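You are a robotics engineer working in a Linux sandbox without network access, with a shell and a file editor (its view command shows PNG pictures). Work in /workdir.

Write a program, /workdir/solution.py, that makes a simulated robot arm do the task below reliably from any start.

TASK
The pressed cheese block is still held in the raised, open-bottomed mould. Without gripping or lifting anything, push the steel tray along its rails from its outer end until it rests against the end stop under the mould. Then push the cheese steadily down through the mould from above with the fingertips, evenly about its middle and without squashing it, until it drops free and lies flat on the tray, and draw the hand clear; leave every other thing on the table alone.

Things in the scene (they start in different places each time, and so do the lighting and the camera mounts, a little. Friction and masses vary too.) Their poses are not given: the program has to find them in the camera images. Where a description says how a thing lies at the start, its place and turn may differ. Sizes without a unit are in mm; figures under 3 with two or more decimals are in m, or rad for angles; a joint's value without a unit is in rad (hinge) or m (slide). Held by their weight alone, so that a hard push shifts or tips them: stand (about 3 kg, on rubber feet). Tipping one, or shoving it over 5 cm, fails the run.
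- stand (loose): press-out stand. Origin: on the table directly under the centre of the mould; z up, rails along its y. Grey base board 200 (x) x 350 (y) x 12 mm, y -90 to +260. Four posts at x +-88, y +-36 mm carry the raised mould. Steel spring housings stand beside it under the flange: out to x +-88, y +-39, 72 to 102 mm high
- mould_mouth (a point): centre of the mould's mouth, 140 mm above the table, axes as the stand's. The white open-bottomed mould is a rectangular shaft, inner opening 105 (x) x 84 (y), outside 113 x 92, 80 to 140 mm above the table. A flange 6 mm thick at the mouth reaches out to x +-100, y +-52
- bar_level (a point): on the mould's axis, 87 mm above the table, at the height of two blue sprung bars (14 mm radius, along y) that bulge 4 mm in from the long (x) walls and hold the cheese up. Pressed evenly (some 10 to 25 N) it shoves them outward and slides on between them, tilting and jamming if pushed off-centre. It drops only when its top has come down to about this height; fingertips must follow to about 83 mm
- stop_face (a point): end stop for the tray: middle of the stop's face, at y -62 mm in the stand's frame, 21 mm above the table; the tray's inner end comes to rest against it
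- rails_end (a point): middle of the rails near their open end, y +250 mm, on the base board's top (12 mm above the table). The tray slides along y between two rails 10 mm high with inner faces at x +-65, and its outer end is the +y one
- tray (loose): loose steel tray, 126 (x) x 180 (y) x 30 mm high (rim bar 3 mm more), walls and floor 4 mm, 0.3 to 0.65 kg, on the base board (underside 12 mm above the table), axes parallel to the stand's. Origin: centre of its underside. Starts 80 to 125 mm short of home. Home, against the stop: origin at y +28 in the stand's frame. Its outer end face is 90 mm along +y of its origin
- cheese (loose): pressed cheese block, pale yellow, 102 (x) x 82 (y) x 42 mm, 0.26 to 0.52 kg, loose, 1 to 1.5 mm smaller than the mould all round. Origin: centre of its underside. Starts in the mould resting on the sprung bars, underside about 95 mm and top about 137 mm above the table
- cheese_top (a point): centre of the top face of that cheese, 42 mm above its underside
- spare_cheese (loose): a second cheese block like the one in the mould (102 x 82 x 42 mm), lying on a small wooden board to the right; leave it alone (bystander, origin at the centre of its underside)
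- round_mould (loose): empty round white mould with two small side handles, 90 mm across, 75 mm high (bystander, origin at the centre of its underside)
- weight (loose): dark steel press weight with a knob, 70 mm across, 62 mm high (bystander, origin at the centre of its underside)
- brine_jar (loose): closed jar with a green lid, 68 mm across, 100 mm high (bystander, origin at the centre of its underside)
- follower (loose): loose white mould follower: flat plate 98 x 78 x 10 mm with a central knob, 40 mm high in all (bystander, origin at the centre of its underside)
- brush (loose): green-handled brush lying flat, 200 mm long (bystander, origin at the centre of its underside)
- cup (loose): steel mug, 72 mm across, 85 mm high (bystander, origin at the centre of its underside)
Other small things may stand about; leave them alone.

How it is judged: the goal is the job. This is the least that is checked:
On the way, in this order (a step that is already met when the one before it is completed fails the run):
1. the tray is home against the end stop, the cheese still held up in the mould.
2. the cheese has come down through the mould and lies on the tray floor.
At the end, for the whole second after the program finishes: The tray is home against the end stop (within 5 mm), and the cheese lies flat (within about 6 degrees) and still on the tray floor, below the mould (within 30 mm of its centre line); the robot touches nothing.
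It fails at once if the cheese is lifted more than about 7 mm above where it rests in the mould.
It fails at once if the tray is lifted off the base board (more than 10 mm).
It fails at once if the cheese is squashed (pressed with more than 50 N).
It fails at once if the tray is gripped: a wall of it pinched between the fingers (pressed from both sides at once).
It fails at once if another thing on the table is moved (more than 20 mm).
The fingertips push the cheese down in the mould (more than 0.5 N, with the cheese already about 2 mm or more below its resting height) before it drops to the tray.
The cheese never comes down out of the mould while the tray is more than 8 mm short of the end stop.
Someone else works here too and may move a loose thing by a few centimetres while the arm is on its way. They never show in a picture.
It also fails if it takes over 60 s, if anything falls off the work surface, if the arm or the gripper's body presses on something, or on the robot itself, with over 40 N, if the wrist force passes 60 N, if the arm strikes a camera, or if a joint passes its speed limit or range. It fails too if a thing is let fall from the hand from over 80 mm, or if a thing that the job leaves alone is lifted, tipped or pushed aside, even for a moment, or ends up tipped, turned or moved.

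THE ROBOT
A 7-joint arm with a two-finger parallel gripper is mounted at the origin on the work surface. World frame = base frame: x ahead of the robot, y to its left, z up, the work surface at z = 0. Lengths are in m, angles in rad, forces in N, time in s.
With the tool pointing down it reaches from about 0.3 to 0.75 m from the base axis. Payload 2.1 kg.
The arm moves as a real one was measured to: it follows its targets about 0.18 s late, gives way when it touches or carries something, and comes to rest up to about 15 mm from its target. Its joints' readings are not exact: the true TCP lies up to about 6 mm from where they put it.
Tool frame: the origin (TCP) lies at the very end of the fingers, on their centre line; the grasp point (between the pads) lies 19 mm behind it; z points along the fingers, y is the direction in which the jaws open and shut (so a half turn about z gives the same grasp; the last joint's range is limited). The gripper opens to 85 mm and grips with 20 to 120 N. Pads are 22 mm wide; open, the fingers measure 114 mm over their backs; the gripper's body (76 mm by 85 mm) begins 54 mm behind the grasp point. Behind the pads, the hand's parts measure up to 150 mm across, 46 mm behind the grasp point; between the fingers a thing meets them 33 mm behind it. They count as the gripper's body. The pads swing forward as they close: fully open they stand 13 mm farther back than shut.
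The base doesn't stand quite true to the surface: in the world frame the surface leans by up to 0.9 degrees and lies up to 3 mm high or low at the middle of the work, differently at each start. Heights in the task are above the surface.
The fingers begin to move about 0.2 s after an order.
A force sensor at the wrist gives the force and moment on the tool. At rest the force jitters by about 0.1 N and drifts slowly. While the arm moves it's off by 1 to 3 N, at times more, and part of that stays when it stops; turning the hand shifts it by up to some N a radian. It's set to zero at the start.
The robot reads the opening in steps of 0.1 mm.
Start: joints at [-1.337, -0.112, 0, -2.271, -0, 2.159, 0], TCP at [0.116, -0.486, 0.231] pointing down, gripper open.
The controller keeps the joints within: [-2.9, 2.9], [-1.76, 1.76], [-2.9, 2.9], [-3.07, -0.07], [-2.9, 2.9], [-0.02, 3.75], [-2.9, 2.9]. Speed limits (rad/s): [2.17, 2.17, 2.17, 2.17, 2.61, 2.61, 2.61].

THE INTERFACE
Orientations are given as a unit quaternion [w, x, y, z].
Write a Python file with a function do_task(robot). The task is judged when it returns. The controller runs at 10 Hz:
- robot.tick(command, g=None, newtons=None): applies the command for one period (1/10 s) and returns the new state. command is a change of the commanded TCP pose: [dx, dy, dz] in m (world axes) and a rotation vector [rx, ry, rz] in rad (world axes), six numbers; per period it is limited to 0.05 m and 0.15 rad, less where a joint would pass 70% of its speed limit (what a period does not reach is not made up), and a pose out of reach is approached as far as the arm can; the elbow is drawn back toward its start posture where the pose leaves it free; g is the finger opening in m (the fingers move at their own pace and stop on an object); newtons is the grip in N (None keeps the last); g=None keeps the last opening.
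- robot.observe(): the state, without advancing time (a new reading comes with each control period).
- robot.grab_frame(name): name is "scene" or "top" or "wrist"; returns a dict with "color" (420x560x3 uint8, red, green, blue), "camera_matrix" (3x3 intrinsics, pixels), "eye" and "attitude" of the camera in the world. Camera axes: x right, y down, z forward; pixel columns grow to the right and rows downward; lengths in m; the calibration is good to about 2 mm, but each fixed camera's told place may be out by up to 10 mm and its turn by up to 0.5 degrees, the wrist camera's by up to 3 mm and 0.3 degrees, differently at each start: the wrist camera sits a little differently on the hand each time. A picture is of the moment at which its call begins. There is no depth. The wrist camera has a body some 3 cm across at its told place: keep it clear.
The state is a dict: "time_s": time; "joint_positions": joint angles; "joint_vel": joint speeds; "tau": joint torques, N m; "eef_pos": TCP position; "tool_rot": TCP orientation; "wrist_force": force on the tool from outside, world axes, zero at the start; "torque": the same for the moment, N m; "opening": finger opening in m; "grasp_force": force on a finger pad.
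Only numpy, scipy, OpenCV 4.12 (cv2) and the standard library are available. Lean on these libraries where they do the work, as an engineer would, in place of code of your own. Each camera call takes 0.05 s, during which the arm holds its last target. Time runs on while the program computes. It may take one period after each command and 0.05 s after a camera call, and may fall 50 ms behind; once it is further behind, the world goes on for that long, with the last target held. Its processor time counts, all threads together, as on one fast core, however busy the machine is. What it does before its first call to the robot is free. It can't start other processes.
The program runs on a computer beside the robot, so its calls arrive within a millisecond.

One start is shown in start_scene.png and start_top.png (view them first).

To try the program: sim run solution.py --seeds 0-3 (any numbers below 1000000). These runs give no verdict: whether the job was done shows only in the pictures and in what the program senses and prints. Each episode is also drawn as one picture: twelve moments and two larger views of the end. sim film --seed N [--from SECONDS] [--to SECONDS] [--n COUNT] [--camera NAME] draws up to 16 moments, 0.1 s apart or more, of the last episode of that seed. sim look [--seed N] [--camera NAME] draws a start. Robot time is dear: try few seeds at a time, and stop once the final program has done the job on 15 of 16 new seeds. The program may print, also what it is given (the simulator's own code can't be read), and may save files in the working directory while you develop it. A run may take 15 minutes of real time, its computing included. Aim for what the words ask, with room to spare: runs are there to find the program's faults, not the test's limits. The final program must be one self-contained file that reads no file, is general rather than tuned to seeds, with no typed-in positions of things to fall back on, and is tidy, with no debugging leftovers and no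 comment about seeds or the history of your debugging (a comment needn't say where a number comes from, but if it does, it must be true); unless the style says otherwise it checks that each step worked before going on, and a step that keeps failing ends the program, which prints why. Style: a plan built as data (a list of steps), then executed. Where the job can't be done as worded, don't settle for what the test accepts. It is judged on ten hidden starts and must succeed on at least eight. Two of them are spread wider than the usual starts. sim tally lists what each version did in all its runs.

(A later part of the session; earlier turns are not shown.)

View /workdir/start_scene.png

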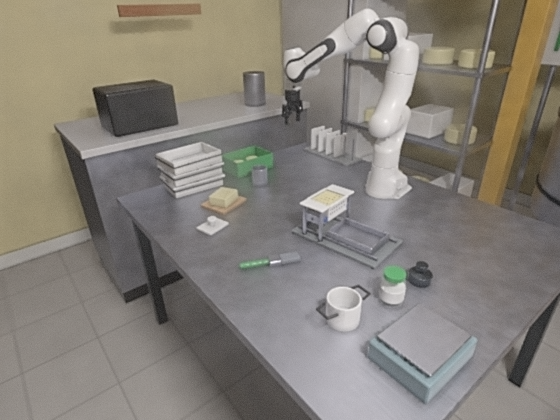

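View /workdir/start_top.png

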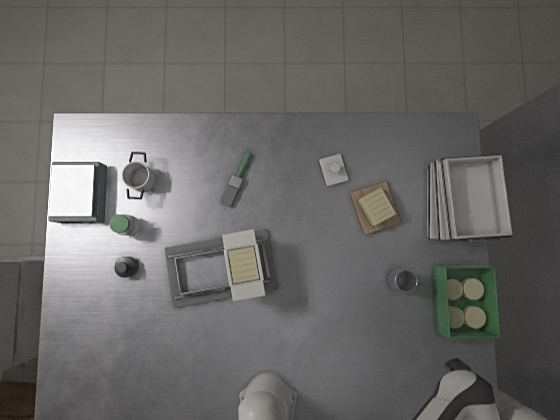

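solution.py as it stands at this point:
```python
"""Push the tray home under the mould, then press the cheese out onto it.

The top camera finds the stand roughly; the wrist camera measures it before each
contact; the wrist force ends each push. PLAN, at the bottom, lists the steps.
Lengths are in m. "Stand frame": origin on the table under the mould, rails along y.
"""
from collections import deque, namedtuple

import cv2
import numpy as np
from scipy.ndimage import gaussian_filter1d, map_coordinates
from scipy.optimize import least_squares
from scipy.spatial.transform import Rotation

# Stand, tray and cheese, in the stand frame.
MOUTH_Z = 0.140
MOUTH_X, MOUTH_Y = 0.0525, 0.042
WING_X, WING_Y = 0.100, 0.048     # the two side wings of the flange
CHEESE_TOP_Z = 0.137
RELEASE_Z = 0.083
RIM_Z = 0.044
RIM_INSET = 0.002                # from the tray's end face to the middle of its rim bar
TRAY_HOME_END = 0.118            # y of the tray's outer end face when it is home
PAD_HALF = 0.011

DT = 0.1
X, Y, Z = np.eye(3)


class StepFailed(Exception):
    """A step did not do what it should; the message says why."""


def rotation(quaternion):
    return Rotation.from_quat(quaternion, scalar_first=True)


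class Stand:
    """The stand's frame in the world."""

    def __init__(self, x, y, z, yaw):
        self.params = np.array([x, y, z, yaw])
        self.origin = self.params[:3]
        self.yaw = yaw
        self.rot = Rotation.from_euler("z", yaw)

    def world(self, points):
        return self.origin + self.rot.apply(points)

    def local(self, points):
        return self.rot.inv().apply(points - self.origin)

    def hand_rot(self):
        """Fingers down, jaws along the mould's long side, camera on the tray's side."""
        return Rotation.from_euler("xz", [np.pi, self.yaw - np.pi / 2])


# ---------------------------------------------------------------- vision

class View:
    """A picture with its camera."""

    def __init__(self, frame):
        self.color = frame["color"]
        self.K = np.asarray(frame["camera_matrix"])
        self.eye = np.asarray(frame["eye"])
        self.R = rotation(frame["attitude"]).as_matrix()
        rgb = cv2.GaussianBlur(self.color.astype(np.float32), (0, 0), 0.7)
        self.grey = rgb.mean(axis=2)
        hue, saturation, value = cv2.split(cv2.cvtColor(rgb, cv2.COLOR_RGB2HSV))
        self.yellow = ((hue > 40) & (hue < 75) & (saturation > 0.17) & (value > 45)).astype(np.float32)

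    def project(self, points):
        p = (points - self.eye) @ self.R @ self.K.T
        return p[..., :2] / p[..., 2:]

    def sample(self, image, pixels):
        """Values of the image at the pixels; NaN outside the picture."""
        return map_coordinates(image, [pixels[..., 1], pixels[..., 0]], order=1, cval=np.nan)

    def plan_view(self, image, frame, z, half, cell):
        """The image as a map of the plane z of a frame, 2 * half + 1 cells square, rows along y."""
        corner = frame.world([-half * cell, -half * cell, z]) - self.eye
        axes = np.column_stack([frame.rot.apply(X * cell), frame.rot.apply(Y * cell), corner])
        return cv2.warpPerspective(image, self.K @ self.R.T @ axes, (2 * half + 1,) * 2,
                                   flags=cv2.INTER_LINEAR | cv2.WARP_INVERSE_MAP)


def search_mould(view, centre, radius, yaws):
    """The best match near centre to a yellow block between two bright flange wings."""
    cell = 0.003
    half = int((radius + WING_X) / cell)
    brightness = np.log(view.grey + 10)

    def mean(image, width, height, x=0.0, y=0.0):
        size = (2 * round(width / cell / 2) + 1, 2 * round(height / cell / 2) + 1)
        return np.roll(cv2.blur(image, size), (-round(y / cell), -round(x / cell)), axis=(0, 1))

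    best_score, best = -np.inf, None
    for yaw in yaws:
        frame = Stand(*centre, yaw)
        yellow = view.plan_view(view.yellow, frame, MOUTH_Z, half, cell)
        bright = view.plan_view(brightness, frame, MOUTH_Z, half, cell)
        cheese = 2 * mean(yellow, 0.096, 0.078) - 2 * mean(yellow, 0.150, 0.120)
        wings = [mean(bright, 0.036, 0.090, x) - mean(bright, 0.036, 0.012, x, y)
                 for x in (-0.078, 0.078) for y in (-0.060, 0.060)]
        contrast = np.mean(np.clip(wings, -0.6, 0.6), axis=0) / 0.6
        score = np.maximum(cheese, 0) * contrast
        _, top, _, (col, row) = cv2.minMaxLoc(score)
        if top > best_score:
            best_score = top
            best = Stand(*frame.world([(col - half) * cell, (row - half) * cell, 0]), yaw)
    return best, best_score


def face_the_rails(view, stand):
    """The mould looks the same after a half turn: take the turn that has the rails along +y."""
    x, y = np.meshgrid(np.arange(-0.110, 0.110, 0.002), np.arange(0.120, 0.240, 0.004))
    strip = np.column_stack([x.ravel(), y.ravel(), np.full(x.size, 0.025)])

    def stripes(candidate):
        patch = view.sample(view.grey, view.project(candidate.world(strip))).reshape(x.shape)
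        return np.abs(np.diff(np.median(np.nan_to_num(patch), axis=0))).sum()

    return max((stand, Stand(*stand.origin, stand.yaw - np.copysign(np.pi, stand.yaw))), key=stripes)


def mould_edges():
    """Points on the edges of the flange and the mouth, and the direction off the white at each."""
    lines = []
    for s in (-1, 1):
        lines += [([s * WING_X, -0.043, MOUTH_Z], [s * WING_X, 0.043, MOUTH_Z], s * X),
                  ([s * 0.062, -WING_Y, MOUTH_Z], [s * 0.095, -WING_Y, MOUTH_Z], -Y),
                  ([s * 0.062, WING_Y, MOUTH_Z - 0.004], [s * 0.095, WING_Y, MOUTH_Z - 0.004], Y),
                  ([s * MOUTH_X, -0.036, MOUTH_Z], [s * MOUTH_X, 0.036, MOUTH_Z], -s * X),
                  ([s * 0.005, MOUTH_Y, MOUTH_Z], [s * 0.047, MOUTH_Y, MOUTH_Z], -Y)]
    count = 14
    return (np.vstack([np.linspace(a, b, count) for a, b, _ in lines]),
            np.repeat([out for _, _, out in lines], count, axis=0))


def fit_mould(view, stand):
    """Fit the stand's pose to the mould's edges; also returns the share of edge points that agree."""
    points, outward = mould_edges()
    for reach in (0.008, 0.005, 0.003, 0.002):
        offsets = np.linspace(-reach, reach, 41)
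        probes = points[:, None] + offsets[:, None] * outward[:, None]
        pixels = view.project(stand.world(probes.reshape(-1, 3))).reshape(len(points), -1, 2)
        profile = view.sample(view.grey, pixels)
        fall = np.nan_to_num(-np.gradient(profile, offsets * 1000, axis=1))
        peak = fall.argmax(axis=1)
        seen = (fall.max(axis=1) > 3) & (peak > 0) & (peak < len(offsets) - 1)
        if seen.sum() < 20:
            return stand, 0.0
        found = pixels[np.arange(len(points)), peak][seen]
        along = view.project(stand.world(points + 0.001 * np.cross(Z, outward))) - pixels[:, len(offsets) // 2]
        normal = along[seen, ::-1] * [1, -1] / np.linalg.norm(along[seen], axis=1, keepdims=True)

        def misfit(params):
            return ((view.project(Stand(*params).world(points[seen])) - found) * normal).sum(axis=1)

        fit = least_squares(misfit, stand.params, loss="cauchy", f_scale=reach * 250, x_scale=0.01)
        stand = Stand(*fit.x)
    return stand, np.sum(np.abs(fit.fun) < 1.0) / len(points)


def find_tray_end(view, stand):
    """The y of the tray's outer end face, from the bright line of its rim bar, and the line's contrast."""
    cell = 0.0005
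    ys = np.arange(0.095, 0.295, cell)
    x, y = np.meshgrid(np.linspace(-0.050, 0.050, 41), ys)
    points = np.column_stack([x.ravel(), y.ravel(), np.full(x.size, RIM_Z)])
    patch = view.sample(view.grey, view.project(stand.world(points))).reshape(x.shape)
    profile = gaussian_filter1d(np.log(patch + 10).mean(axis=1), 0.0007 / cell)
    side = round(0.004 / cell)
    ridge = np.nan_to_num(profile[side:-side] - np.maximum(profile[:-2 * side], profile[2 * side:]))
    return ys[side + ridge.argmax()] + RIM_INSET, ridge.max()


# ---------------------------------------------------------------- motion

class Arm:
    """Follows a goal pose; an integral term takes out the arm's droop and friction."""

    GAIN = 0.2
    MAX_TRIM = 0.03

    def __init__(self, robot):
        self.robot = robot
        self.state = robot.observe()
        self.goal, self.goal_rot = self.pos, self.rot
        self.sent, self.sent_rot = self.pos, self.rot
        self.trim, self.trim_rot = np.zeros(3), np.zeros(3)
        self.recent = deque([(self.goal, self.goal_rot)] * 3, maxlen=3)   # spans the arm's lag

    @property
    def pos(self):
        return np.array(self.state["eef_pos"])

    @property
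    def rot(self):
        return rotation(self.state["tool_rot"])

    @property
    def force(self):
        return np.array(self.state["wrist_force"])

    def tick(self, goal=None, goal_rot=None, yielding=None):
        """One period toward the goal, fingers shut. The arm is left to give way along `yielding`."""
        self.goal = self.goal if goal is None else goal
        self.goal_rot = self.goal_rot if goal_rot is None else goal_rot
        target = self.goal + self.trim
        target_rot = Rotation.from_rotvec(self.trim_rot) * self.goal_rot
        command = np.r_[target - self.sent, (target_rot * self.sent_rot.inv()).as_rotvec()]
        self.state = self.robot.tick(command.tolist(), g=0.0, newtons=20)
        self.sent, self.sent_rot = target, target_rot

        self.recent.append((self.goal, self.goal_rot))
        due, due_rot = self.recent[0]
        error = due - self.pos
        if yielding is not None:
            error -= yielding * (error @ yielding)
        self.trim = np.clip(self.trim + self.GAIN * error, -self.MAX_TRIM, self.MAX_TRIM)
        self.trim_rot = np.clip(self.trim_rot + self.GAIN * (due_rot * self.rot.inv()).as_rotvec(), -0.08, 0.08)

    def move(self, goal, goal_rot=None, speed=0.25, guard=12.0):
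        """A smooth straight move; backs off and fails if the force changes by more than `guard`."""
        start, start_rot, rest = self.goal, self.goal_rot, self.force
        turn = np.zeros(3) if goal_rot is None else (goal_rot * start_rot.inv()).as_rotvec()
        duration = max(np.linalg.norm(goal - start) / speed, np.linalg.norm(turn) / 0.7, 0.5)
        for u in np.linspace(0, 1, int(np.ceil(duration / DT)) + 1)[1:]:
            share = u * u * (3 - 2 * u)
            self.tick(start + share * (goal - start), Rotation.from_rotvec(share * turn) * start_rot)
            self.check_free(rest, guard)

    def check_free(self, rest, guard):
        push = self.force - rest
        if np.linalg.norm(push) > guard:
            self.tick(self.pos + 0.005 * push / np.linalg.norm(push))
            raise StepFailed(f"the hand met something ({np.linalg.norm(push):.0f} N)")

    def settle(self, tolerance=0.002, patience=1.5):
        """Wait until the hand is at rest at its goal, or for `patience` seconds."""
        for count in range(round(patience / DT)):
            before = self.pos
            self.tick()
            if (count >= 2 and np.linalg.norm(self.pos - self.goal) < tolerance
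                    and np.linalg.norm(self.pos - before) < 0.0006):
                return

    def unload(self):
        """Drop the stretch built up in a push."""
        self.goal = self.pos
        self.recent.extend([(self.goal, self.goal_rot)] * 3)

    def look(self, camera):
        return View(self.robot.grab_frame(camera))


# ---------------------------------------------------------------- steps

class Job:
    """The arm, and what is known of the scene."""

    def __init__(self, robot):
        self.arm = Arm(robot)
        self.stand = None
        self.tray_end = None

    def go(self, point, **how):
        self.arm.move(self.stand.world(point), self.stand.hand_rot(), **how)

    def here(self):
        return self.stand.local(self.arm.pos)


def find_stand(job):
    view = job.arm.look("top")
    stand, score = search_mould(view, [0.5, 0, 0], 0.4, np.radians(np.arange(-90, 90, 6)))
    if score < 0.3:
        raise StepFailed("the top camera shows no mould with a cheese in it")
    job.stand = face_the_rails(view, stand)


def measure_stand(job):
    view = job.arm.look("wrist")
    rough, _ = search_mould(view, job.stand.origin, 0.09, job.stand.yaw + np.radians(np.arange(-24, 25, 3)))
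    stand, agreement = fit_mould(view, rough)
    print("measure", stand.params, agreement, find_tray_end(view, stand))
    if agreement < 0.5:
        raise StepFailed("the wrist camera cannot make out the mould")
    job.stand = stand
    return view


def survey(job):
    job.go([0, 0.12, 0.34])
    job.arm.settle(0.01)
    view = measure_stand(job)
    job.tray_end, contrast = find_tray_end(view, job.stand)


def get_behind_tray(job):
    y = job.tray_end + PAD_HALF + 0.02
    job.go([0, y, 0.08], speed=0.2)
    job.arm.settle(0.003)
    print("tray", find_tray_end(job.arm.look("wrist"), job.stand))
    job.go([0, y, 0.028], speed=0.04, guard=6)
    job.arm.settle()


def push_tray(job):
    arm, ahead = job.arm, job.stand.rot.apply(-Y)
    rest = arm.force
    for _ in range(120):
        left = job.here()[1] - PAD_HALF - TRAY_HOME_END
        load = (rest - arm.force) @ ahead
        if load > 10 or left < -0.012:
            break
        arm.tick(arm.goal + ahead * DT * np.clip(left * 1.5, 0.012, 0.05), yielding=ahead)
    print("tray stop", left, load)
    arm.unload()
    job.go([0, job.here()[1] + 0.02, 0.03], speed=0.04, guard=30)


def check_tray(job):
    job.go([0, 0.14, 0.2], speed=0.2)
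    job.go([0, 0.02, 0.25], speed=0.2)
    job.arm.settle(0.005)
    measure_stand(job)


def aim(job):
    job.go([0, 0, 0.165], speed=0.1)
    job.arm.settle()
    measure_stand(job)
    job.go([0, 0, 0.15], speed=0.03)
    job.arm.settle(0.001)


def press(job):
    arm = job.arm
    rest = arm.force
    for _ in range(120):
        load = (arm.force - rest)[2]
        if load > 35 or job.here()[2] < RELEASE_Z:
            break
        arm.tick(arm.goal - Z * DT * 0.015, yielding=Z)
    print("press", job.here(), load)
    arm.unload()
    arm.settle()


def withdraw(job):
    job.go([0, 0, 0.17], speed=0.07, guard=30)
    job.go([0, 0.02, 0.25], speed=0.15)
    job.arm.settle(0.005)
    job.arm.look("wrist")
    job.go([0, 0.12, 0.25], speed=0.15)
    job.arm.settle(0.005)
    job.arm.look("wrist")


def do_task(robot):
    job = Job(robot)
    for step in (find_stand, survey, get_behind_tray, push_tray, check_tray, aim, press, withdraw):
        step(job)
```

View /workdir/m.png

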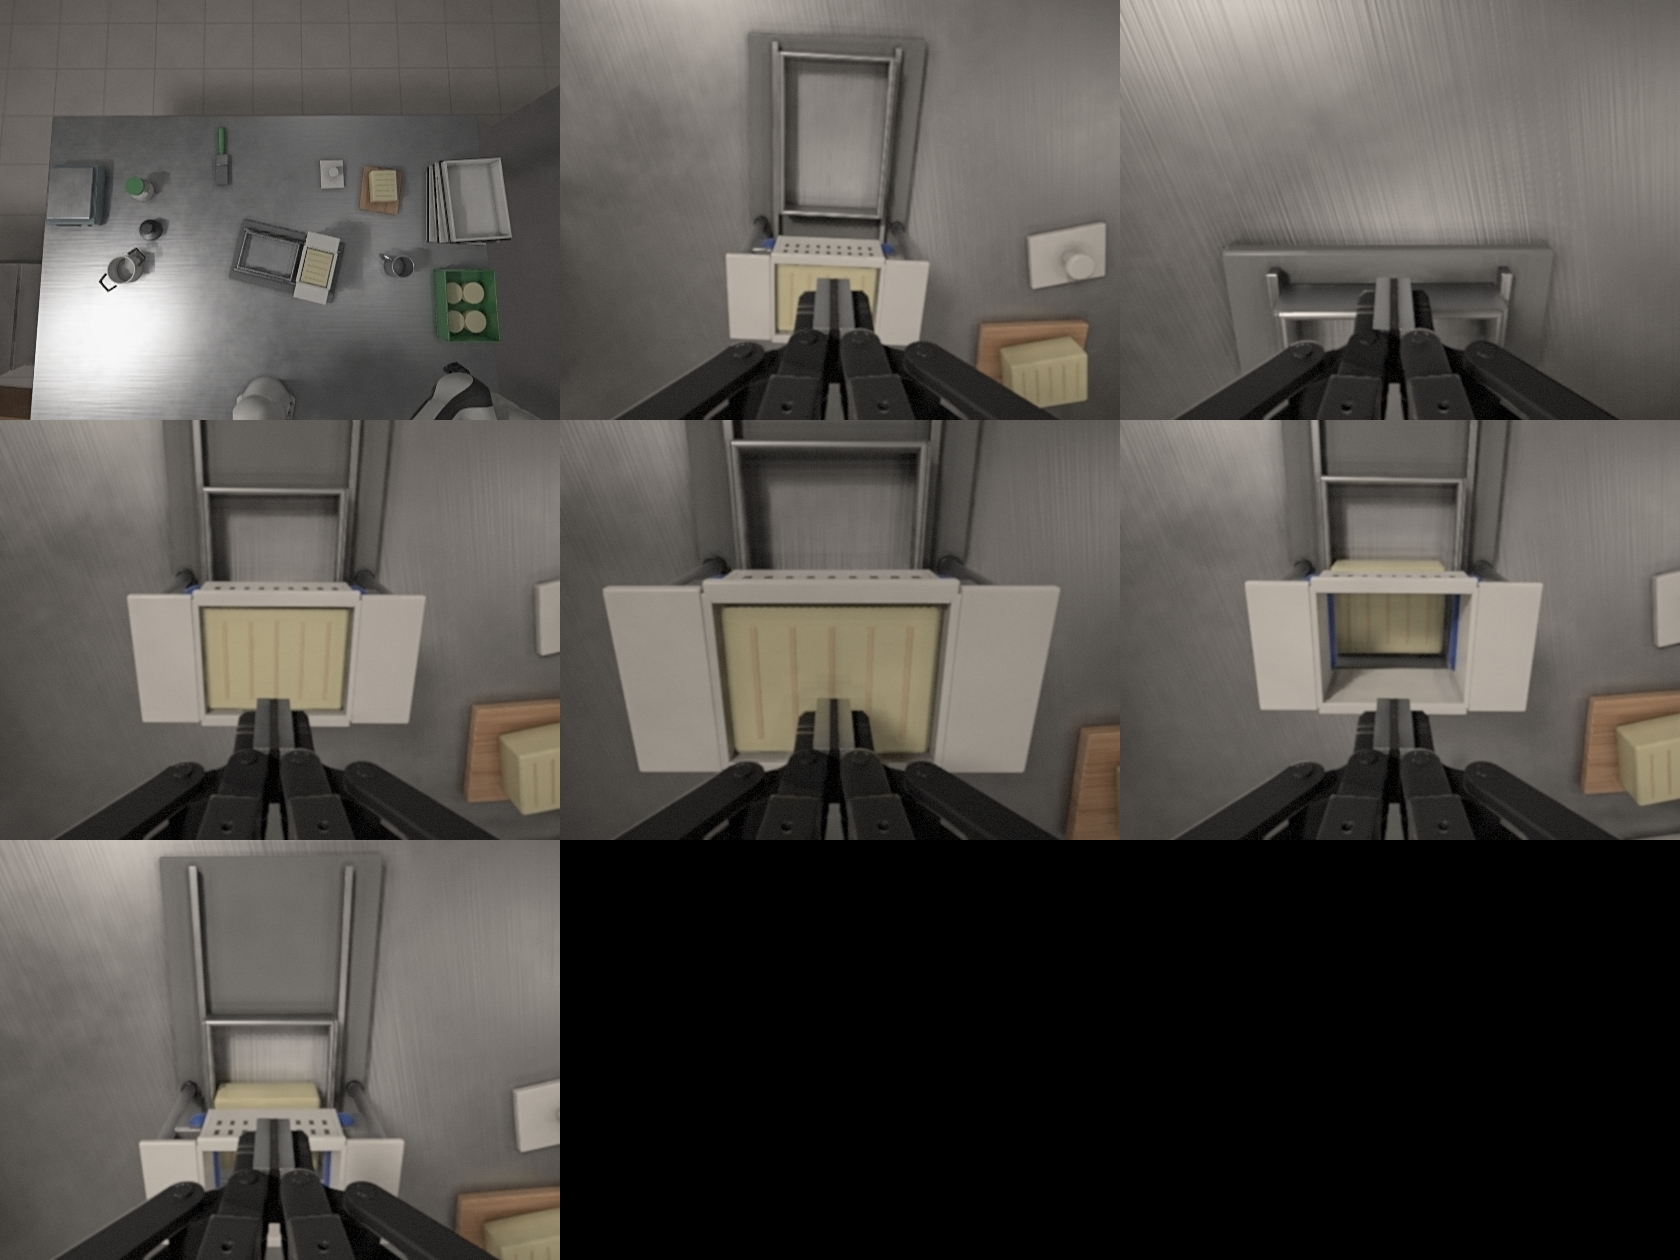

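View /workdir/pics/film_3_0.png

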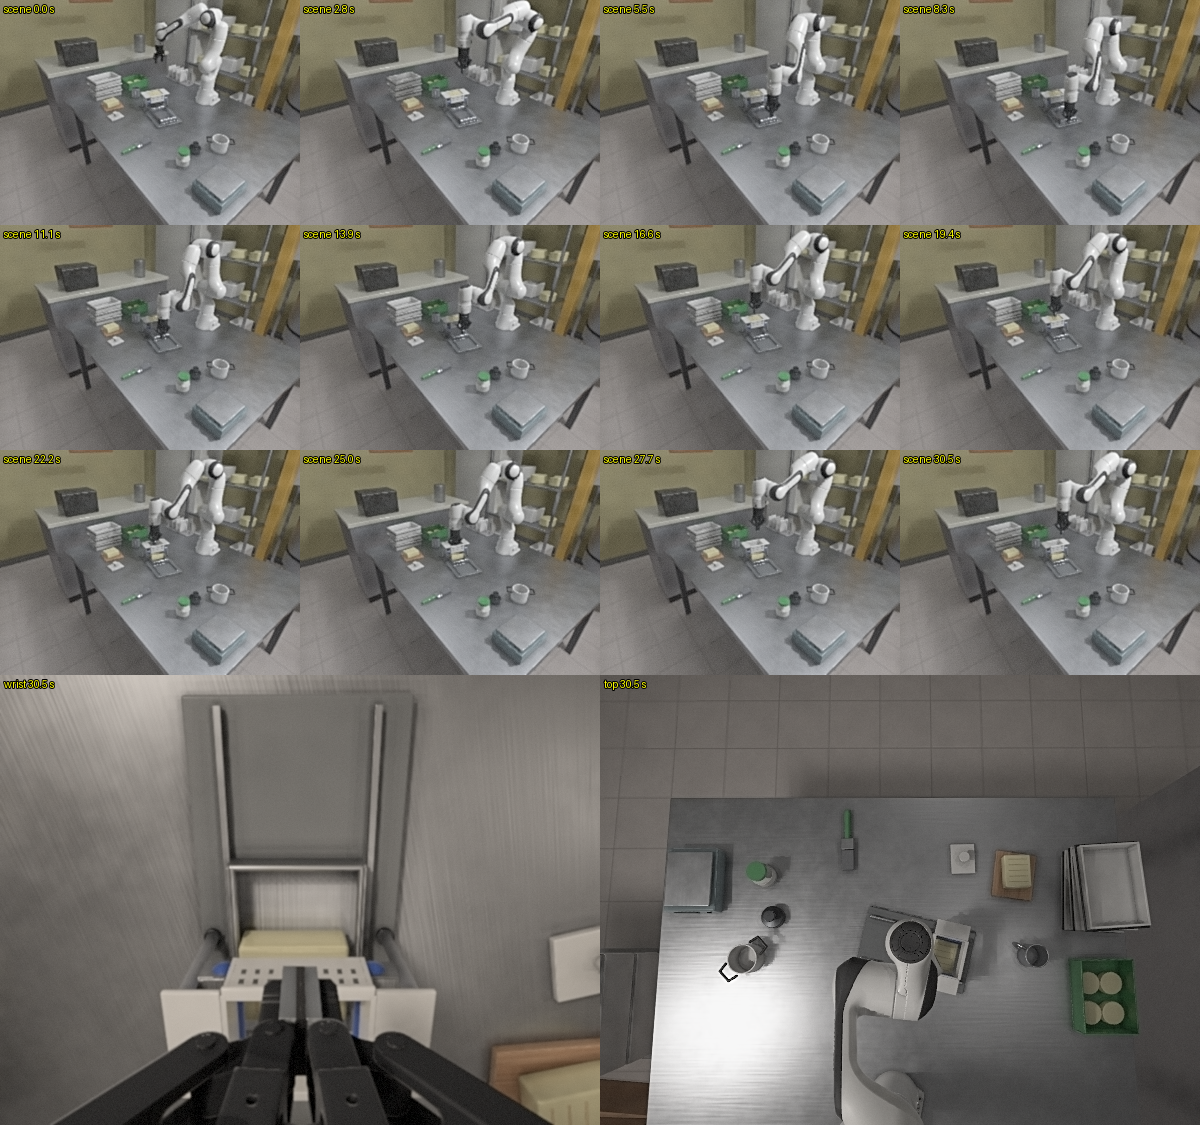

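```bash
cd /workdir; python3 - <<'E'
s=open('solution.py').read()
s=s[:s.index("# ---------------------------------------------------------------- steps")]
s=s.replace("RIM_INSET = 0.002                # from the tray's end face to the middle of its rim bar\n","")
s=s.replace(" + RIM_INSET","")
s=s.replace("x, y = np.meshgrid(np.linspace(-0.050, 0.050, 41), ys)","xs = np.linspace(0.022, 0.054, 24)           # the fingers may hide the middle\n    x, y = np.meshgrid(np.r_[-xs, xs], ys)")
s=s.replace('''

# ---------------------------------------------------------------- motion''','''

def cheese_on_tray(view, stand):
    """Whether the cheese's side shows under the mould, lower than it could hang from the bars."""
    x, z = np.meshgrid(np.linspace(-0.035, 0.035, 15), np.linspace(0.028, 0.042, 5))
    points = np.column_stack([x.ravel(), np.full(x.size, CHEESE_Y), z.ravel()])
    print("yellow", view.sample(view.yellow, view.project(stand.world(points))).mean())
    return view.sample(view.yellow, view.project(stand.world(points))).mean() > 0.5


# ---------------------------------------------------------------- motion''')
s=s.replace("CHEESE_TOP_Z = 0.137\n","CHEESE_Y = 0.041\n")
s=s.replace("DT = 0.1\n",'''# Places for the fingertips, in the stand frame.
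OVERVIEW = [0, 0.12, 0.34]       # the wrist camera sees the mould and the whole tray
MOULD_VIEW = [0, 0.02, 0.24]
OVER_CHEESE = [0, 0, 0.165]
CLEAR_Z = 0.19
PUSH_Z = 0.030

STOP_FORCE = 10.0                # N; well over the tray's friction, well under the stand's
PRESS_LIMIT = 35.0               # N
TRIES = 3
TIME_LIMIT = 55.0                # s

DT = 0.1
''')
s+='''# ---------------------------------------------------------------- steps

class Job:
    """The arm, and what is known of the scene."""

    def __init__(self, robot):
        self.arm = Arm(robot)
        self.stand = None
        self.tray_end = None

    def go(self, point, **how):
        self.arm.move(self.stand.world(point), self.stand.hand_rot(), **how)

    def here(self):
        return self.stand.local(self.arm.pos)

    def rise(self):
        """Go straight up until the fingertips are above the mould."""
        x, y, z = self.stand.local(self.arm.goal)
        if z < CLEAR_Z:
            self.go([x, y, CLEAR_Z], speed=0.08 if abs(y) < WING_Y else 0.2, guard=30)

    def measure(self):
        """Measure the stand and the tray afresh with the wrist camera."""
        view = self.arm.look("wrist")
        stand, agreement = fit_mould(view, self.stand)
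        if agreement < 0.7:
            yaws = self.stand.yaw + np.radians(np.arange(-24, 25, 3))
            rough, _ = search_mould(view, self.stand.origin, 0.09, yaws)
            stand, agreement = max((stand, agreement), fit_mould(view, rough), key=lambda fit: fit[1])
        print("measure", self.arm.state["time_s"], stand.params, agreement, np.array(find_tray_end(view, stand)))
        if agreement < 0.45:
            raise StepFailed("the wrist camera cannot make out the mould")
        self.stand = stand
        self.measure_tray(view)
        return view

    def measure_tray(self, view):
        end, contrast = find_tray_end(view, self.stand)
        self.tray_end = end if contrast > 0.08 else None

    def require_tray_home(self):
        if self.tray_end is None:
            raise StepFailed("the tray's outer end is not to be seen")
        if self.tray_end - TRAY_HOME_END > 0.005:
            raise StepFailed(f"the tray is {(self.tray_end - TRAY_HOME_END) * 1000:.0f} mm short of the stop")


def find_stand(job):
    if job.stand is not None:                    # a second try: uncover the table first
        job.rise()
        job.arm.move(*job.arm.home)
    view = job.arm.look("top")
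    stand, score = search_mould(view, [0.5, 0, 0], 0.4, np.radians(np.arange(-90, 90, 6)))
    print("top", stand.params, score)
    if score < 0.25:
        raise StepFailed("the top camera shows no mould with a cheese in it")
    job.stand = face_the_rails(view, stand)


def survey(job):
    job.rise()
    job.go(OVERVIEW)
    job.arm.settle(0.01)
    job.measure()
    if job.tray_end is None:
        raise StepFailed("the tray's outer end is not to be seen")


def get_behind_tray(job):
    expected = job.tray_end
    y = expected + PAD_HALF + 0.02
    job.go([0, y, 0.10], speed=0.2)
    job.arm.settle(0.004)
    job.measure_tray(job.arm.look("wrist"))
    print("tray", job.tray_end)
    if job.tray_end is not None and abs(job.tray_end - expected) > 0.01:
        raise StepFailed("the tray has been moved")
    job.go([0, y, PUSH_Z], speed=0.045, guard=6)
    job.arm.settle(0.003)


def push_tray(job):
    arm, ahead = job.arm, job.stand.rot.apply(-Y)
    rest = arm.force
    for _ in range(120):
        short = job.here()[1] - PAD_HALF - TRAY_HOME_END
        load = (rest - arm.force) @ ahead
        if load > STOP_FORCE or short < -0.012:
            break
        arm.tick(arm.goal + ahead * DT * np.clip(1.2 * short, 0.015, 0.045), yielding=ahead)
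    print("tray stop", short, load)
    arm.unload()
    job.go([0, job.here()[1] + 0.02, PUSH_Z], speed=0.04, guard=30)
    if load < STOP_FORCE:
        raise StepFailed("the tray never came up against the stop")
    if short > 0.010:
        raise StepFailed(f"the tray stuck {short * 1000:.0f} mm short of the stop")


def check_tray(job):
    job.rise()
    job.go(MOULD_VIEW, speed=0.15)
    job.arm.settle(0.005)
    job.measure()
    job.require_tray_home()


def aim(job):
    job.go(OVER_CHEESE, speed=0.08)
    job.arm.settle()
    job.measure()
    if job.tray_end is not None:
        job.require_tray_home()
    if np.linalg.norm(job.here()[:2]) > 0.008:
        raise StepFailed("the fingertips are not over the middle of the cheese")
    job.go([0, 0, MOUTH_Z + 0.015], speed=0.02)


def press_cheese(job):
    arm = job.arm
    rest = arm.force
    peak = 0
    for _ in range(150):
        load = (arm.force - rest)[2]
        peak = max(peak, load)
        if load > PRESS_LIMIT or job.here()[2] < RELEASE_Z:
            break
        arm.tick(arm.goal - Z * DT * 0.015, yielding=Z)
    print("press", job.here(), load, peak)
    reached = job.here()[2]
    arm.unload()
    arm.settle()
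    if reached > RELEASE_Z:
        raise StepFailed(f"the cheese jammed with its top at {reached * 1000:.0f} mm ({load:.0f} N)")


def check_cheese(job):
    job.rise()
    job.go(OVERVIEW, speed=0.15)
    job.arm.settle(0.01)
    view = job.measure()
    if not cheese_on_tray(view, job.stand):
        raise StepFailed("the cheese is not on the tray")


# ---------------------------------------------------------------- plan

Step = namedtuple("Step", "name action retry_from")

PLAN = [
    Step("find the stand", find_stand, retry_from=find_stand),
    Step("survey the stand and the tray", survey, retry_from=find_stand),
    Step("get behind the tray", get_behind_tray, retry_from=survey),
    Step("push the tray home", push_tray, retry_from=survey),
    Step("check the tray", check_tray, retry_from=survey),
    Step("aim at the cheese", aim, retry_from=check_tray),
    Step("press the cheese out", press_cheese, retry_from=check_tray),
    Step("draw clear and check the cheese", check_cheese, retry_from=check_tray),
]


def do_task(robot):
    job = Job(robot)
    actions = [step.action for step in PLAN]
    failures = Counter()
    index = 0
    while index < len(PLAN):
        step = PLAN[index]
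        try:
            step.action(job)
            index += 1
        except StepFailed as why:
            print(f"Could not {step.name}: {why}.")
            failures[step] += 1
            if failures[step] == TRIES or job.arm.state["time_s"] > TIME_LIMIT:
                print("Giving up.")
                if job.stand is not None:
                    job.rise()
                return
            index = actions.index(step.retry_from)
    print("Done: the tray is home and the cheese lies on it.")
'''
s=s.replace("import deque,","import Counter, deque,")
s=s.replace("        self.trim, self.trim_rot = np.zeros","        self.home = self.pos, self.rot\n        self.trim, self.trim_rot = np.zeros")
open('solution.py','w').write(s)
E
cat solution.py tail.py > dev.py; sim run dev.py --seeds 1-4
```

```text
seed 1: ran (27.93 s, 0.33 s of it while the program computed)
  peaks (forces smoothed over 0.04 s; joint_speed as a share of its limit): {'wrist_N': 10.97, 'joint_speed': 0.36}
  printed:
    top [0.441  0.0611 0.     0.2094] 1.059867024421692
    measure 4.2167 [0.4433 0.0445 0.0022 0.2157] 0.7571428571428571 [0.2165 0.3023]
    tray 0.2145000000000001
    tray stop -0.0005276385102372522 10.618477421912798
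    measure 15.725 [0.4447 0.0441 0.0027 0.2116] 0.8214285714285714 [0.117  0.3197]
    measure 17.075 [0.4453 0.0434 0.0031 0.2138] 0.6928571428571428 [0.1175 0.3614]
    press [0.     0.0001 0.0824] 0.3198588353392613 9.039735393125488
    measure 26.5833 [0.4434 0.0446 0.0025 0.214 ] 0.9285714285714286 [0.117  0.4298]
    yellow 0.9896237
    Done: the tray is home and the cheese lies on it.
    d/run_43992.pkl
seed 2: ran (30.68 s, 0.28 s of it while the program computed)
  peaks (forces smoothed over 0.04 s; joint_speed as a share of its limit): {'wrist_N': 10.74, 'joint_speed': 0.37}
  printed:
    top [ 0.5931 -0.1394  0.     -0.2094] 1.0383790731430054
    measure 3.775 [ 0.5817 -0.1433 -0.0017 -0.2241] 0.9 [0.2315 0.7399]
    tray 0.22800000000000012
    tray stop 0.0016656883507840253 10.637941232651283
    measure 16.7833 [ 0.583  -0.1451 -0.002  -0.2305] 0.7928571428571428 [0.1195 0.7984]
    measure 19.3333 [ 0.5831 -0.145  -0.0009 -0.2315] 0.6928571428571428 [0.119  0.7239]
    press [ 0.     -0.0002  0.0822] 0.017701211551575086 8.071249978144387
    measure 29.3333 [ 0.5819 -0.144  -0.0027 -0.2276] 0.8857142857142857 [0.1185 0.7228]
    yellow 1.0
    Done: the tray is home and the cheese lies on it.
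    d/run_47329.pkl
seed 3: ran (30.23 s, 0.23 s of it while the program computed)
  peaks (forces smoothed over 0.04 s; joint_speed as a share of its limit): {'wrist_N': 10.38, 'joint_speed': 0.31}
  printed:
    top [ 0.5181 -0.0283  0.      0.1047] 0.9639338850975037
    measure 4.1833 [ 0.5169 -0.0224 -0.0004  0.0724] 0.9428571428571428 [0.2355 0.1579]
    tray 0.23500000000000013
    tray stop -0.0021291565700153475 10.297231612419104
    measure 16.6833 [ 0.5186 -0.0235 -0.0013  0.0718] 0.8285714285714286 [0.117  0.2247]
    measure 18.9333 [ 0.5196 -0.024  -0.0014  0.0748] 0.5 [0.117  0.1994]
    press [0.0001 0.     0.0821] 0.01255565365921818 7.038268650591014
    measure 28.8333 [ 0.5169 -0.0236 -0.0023  0.0718] 0.8357142857142857 [0.118 0.408]
    yellow 0.95286334
    Done: the tray is home and the cheese lies on it.
    d/run_29668.pkl
seed 4: ran (56.0 s, 0.5 s of it while the program computed)
  peaks (forces smoothed over 0.04 s; joint_speed as a share of its limit): {'wrist_N': 10.09, 'joint_speed': 0.38}
  printed:
    top [ 0.567   0.0352  0.     -0.1047] 1.0601403713226318
    measure 4.175 [ 0.5706  0.0349  0.0004 -0.0619] 0.6642857142857143 [0.2135 0.3225]
    tray 0.2120000000000001
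    tray stop -0.0014452576861519878 10.27172652423604
    measure 16.95 [ 0.5722  0.0346  0.0023 -0.0681] 0.7642857142857142 [0.116  0.3382]
    measure 18.3 [ 0.5724  0.0343  0.0022 -0.0641] 0.6285714285714286 [0.116 0.39 ]
    press [ 0.     -0.0001  0.0819] 0.02773036816261029 6.228347078721278
    measure 28.05 [ 0.5709  0.0343  0.     -0.0659] 0.7071428571428572 [0.1165 0.0913]
    yellow 0.22344503
    Could not draw clear and check the cheese: the cheese is not on the tray.
    measure 30.1 [ 0.5722  0.0348  0.0027 -0.0647] 0.7857142857142857 [0.116  0.3149]
    measure 31.45 [ 0.5724  0.0343  0.0023 -0.0627] 0.6142857142857143 [0.116  0.4254]
    press [0.     0.0002 0.0822] 0.17740672358945386 0.5755741836524122
    measure 41.2667 [ 0.5709  0.0345  0.0008 -0.0638] 0.6857142857142857 [0.1165 0.0635]
    yellow 0.13188669
    Could not draw clear and check the cheese: the cheese is not on the tray.
    measure 43.3833 [ 0.5723  0.0346  0.0024 -0.0677] 0.75 [0.116  0.2939]
    measure 44.7333 [ 0.5725  0.0344  0.0024 -0.0598] 0.6 [0.116  0.4216]
    press [0.     0.0002 0.0823] -0.18144486921664954 0.6294996785705591
    measure 54.5333 [ 0.5708  0.0343  0.0002 -0.0609] 0.6857142857142857 [0.117  0.0421]
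    yellow 0.23662175
    Could not draw clear and check the cheese: the cheese is not on the tray.
    Giving up.
    d/run_68250.pkl
seed 1 drawn, picture: /workdir/pics/film_7_1.png
seed 2 drawn, picture: /workdir/pics/film_7_2.png
seed 3 drawn, picture: /workdir/pics/film_7_3.png
seed 4 drawn, picture: /workdir/pics/film_7_4.png
4 run
```

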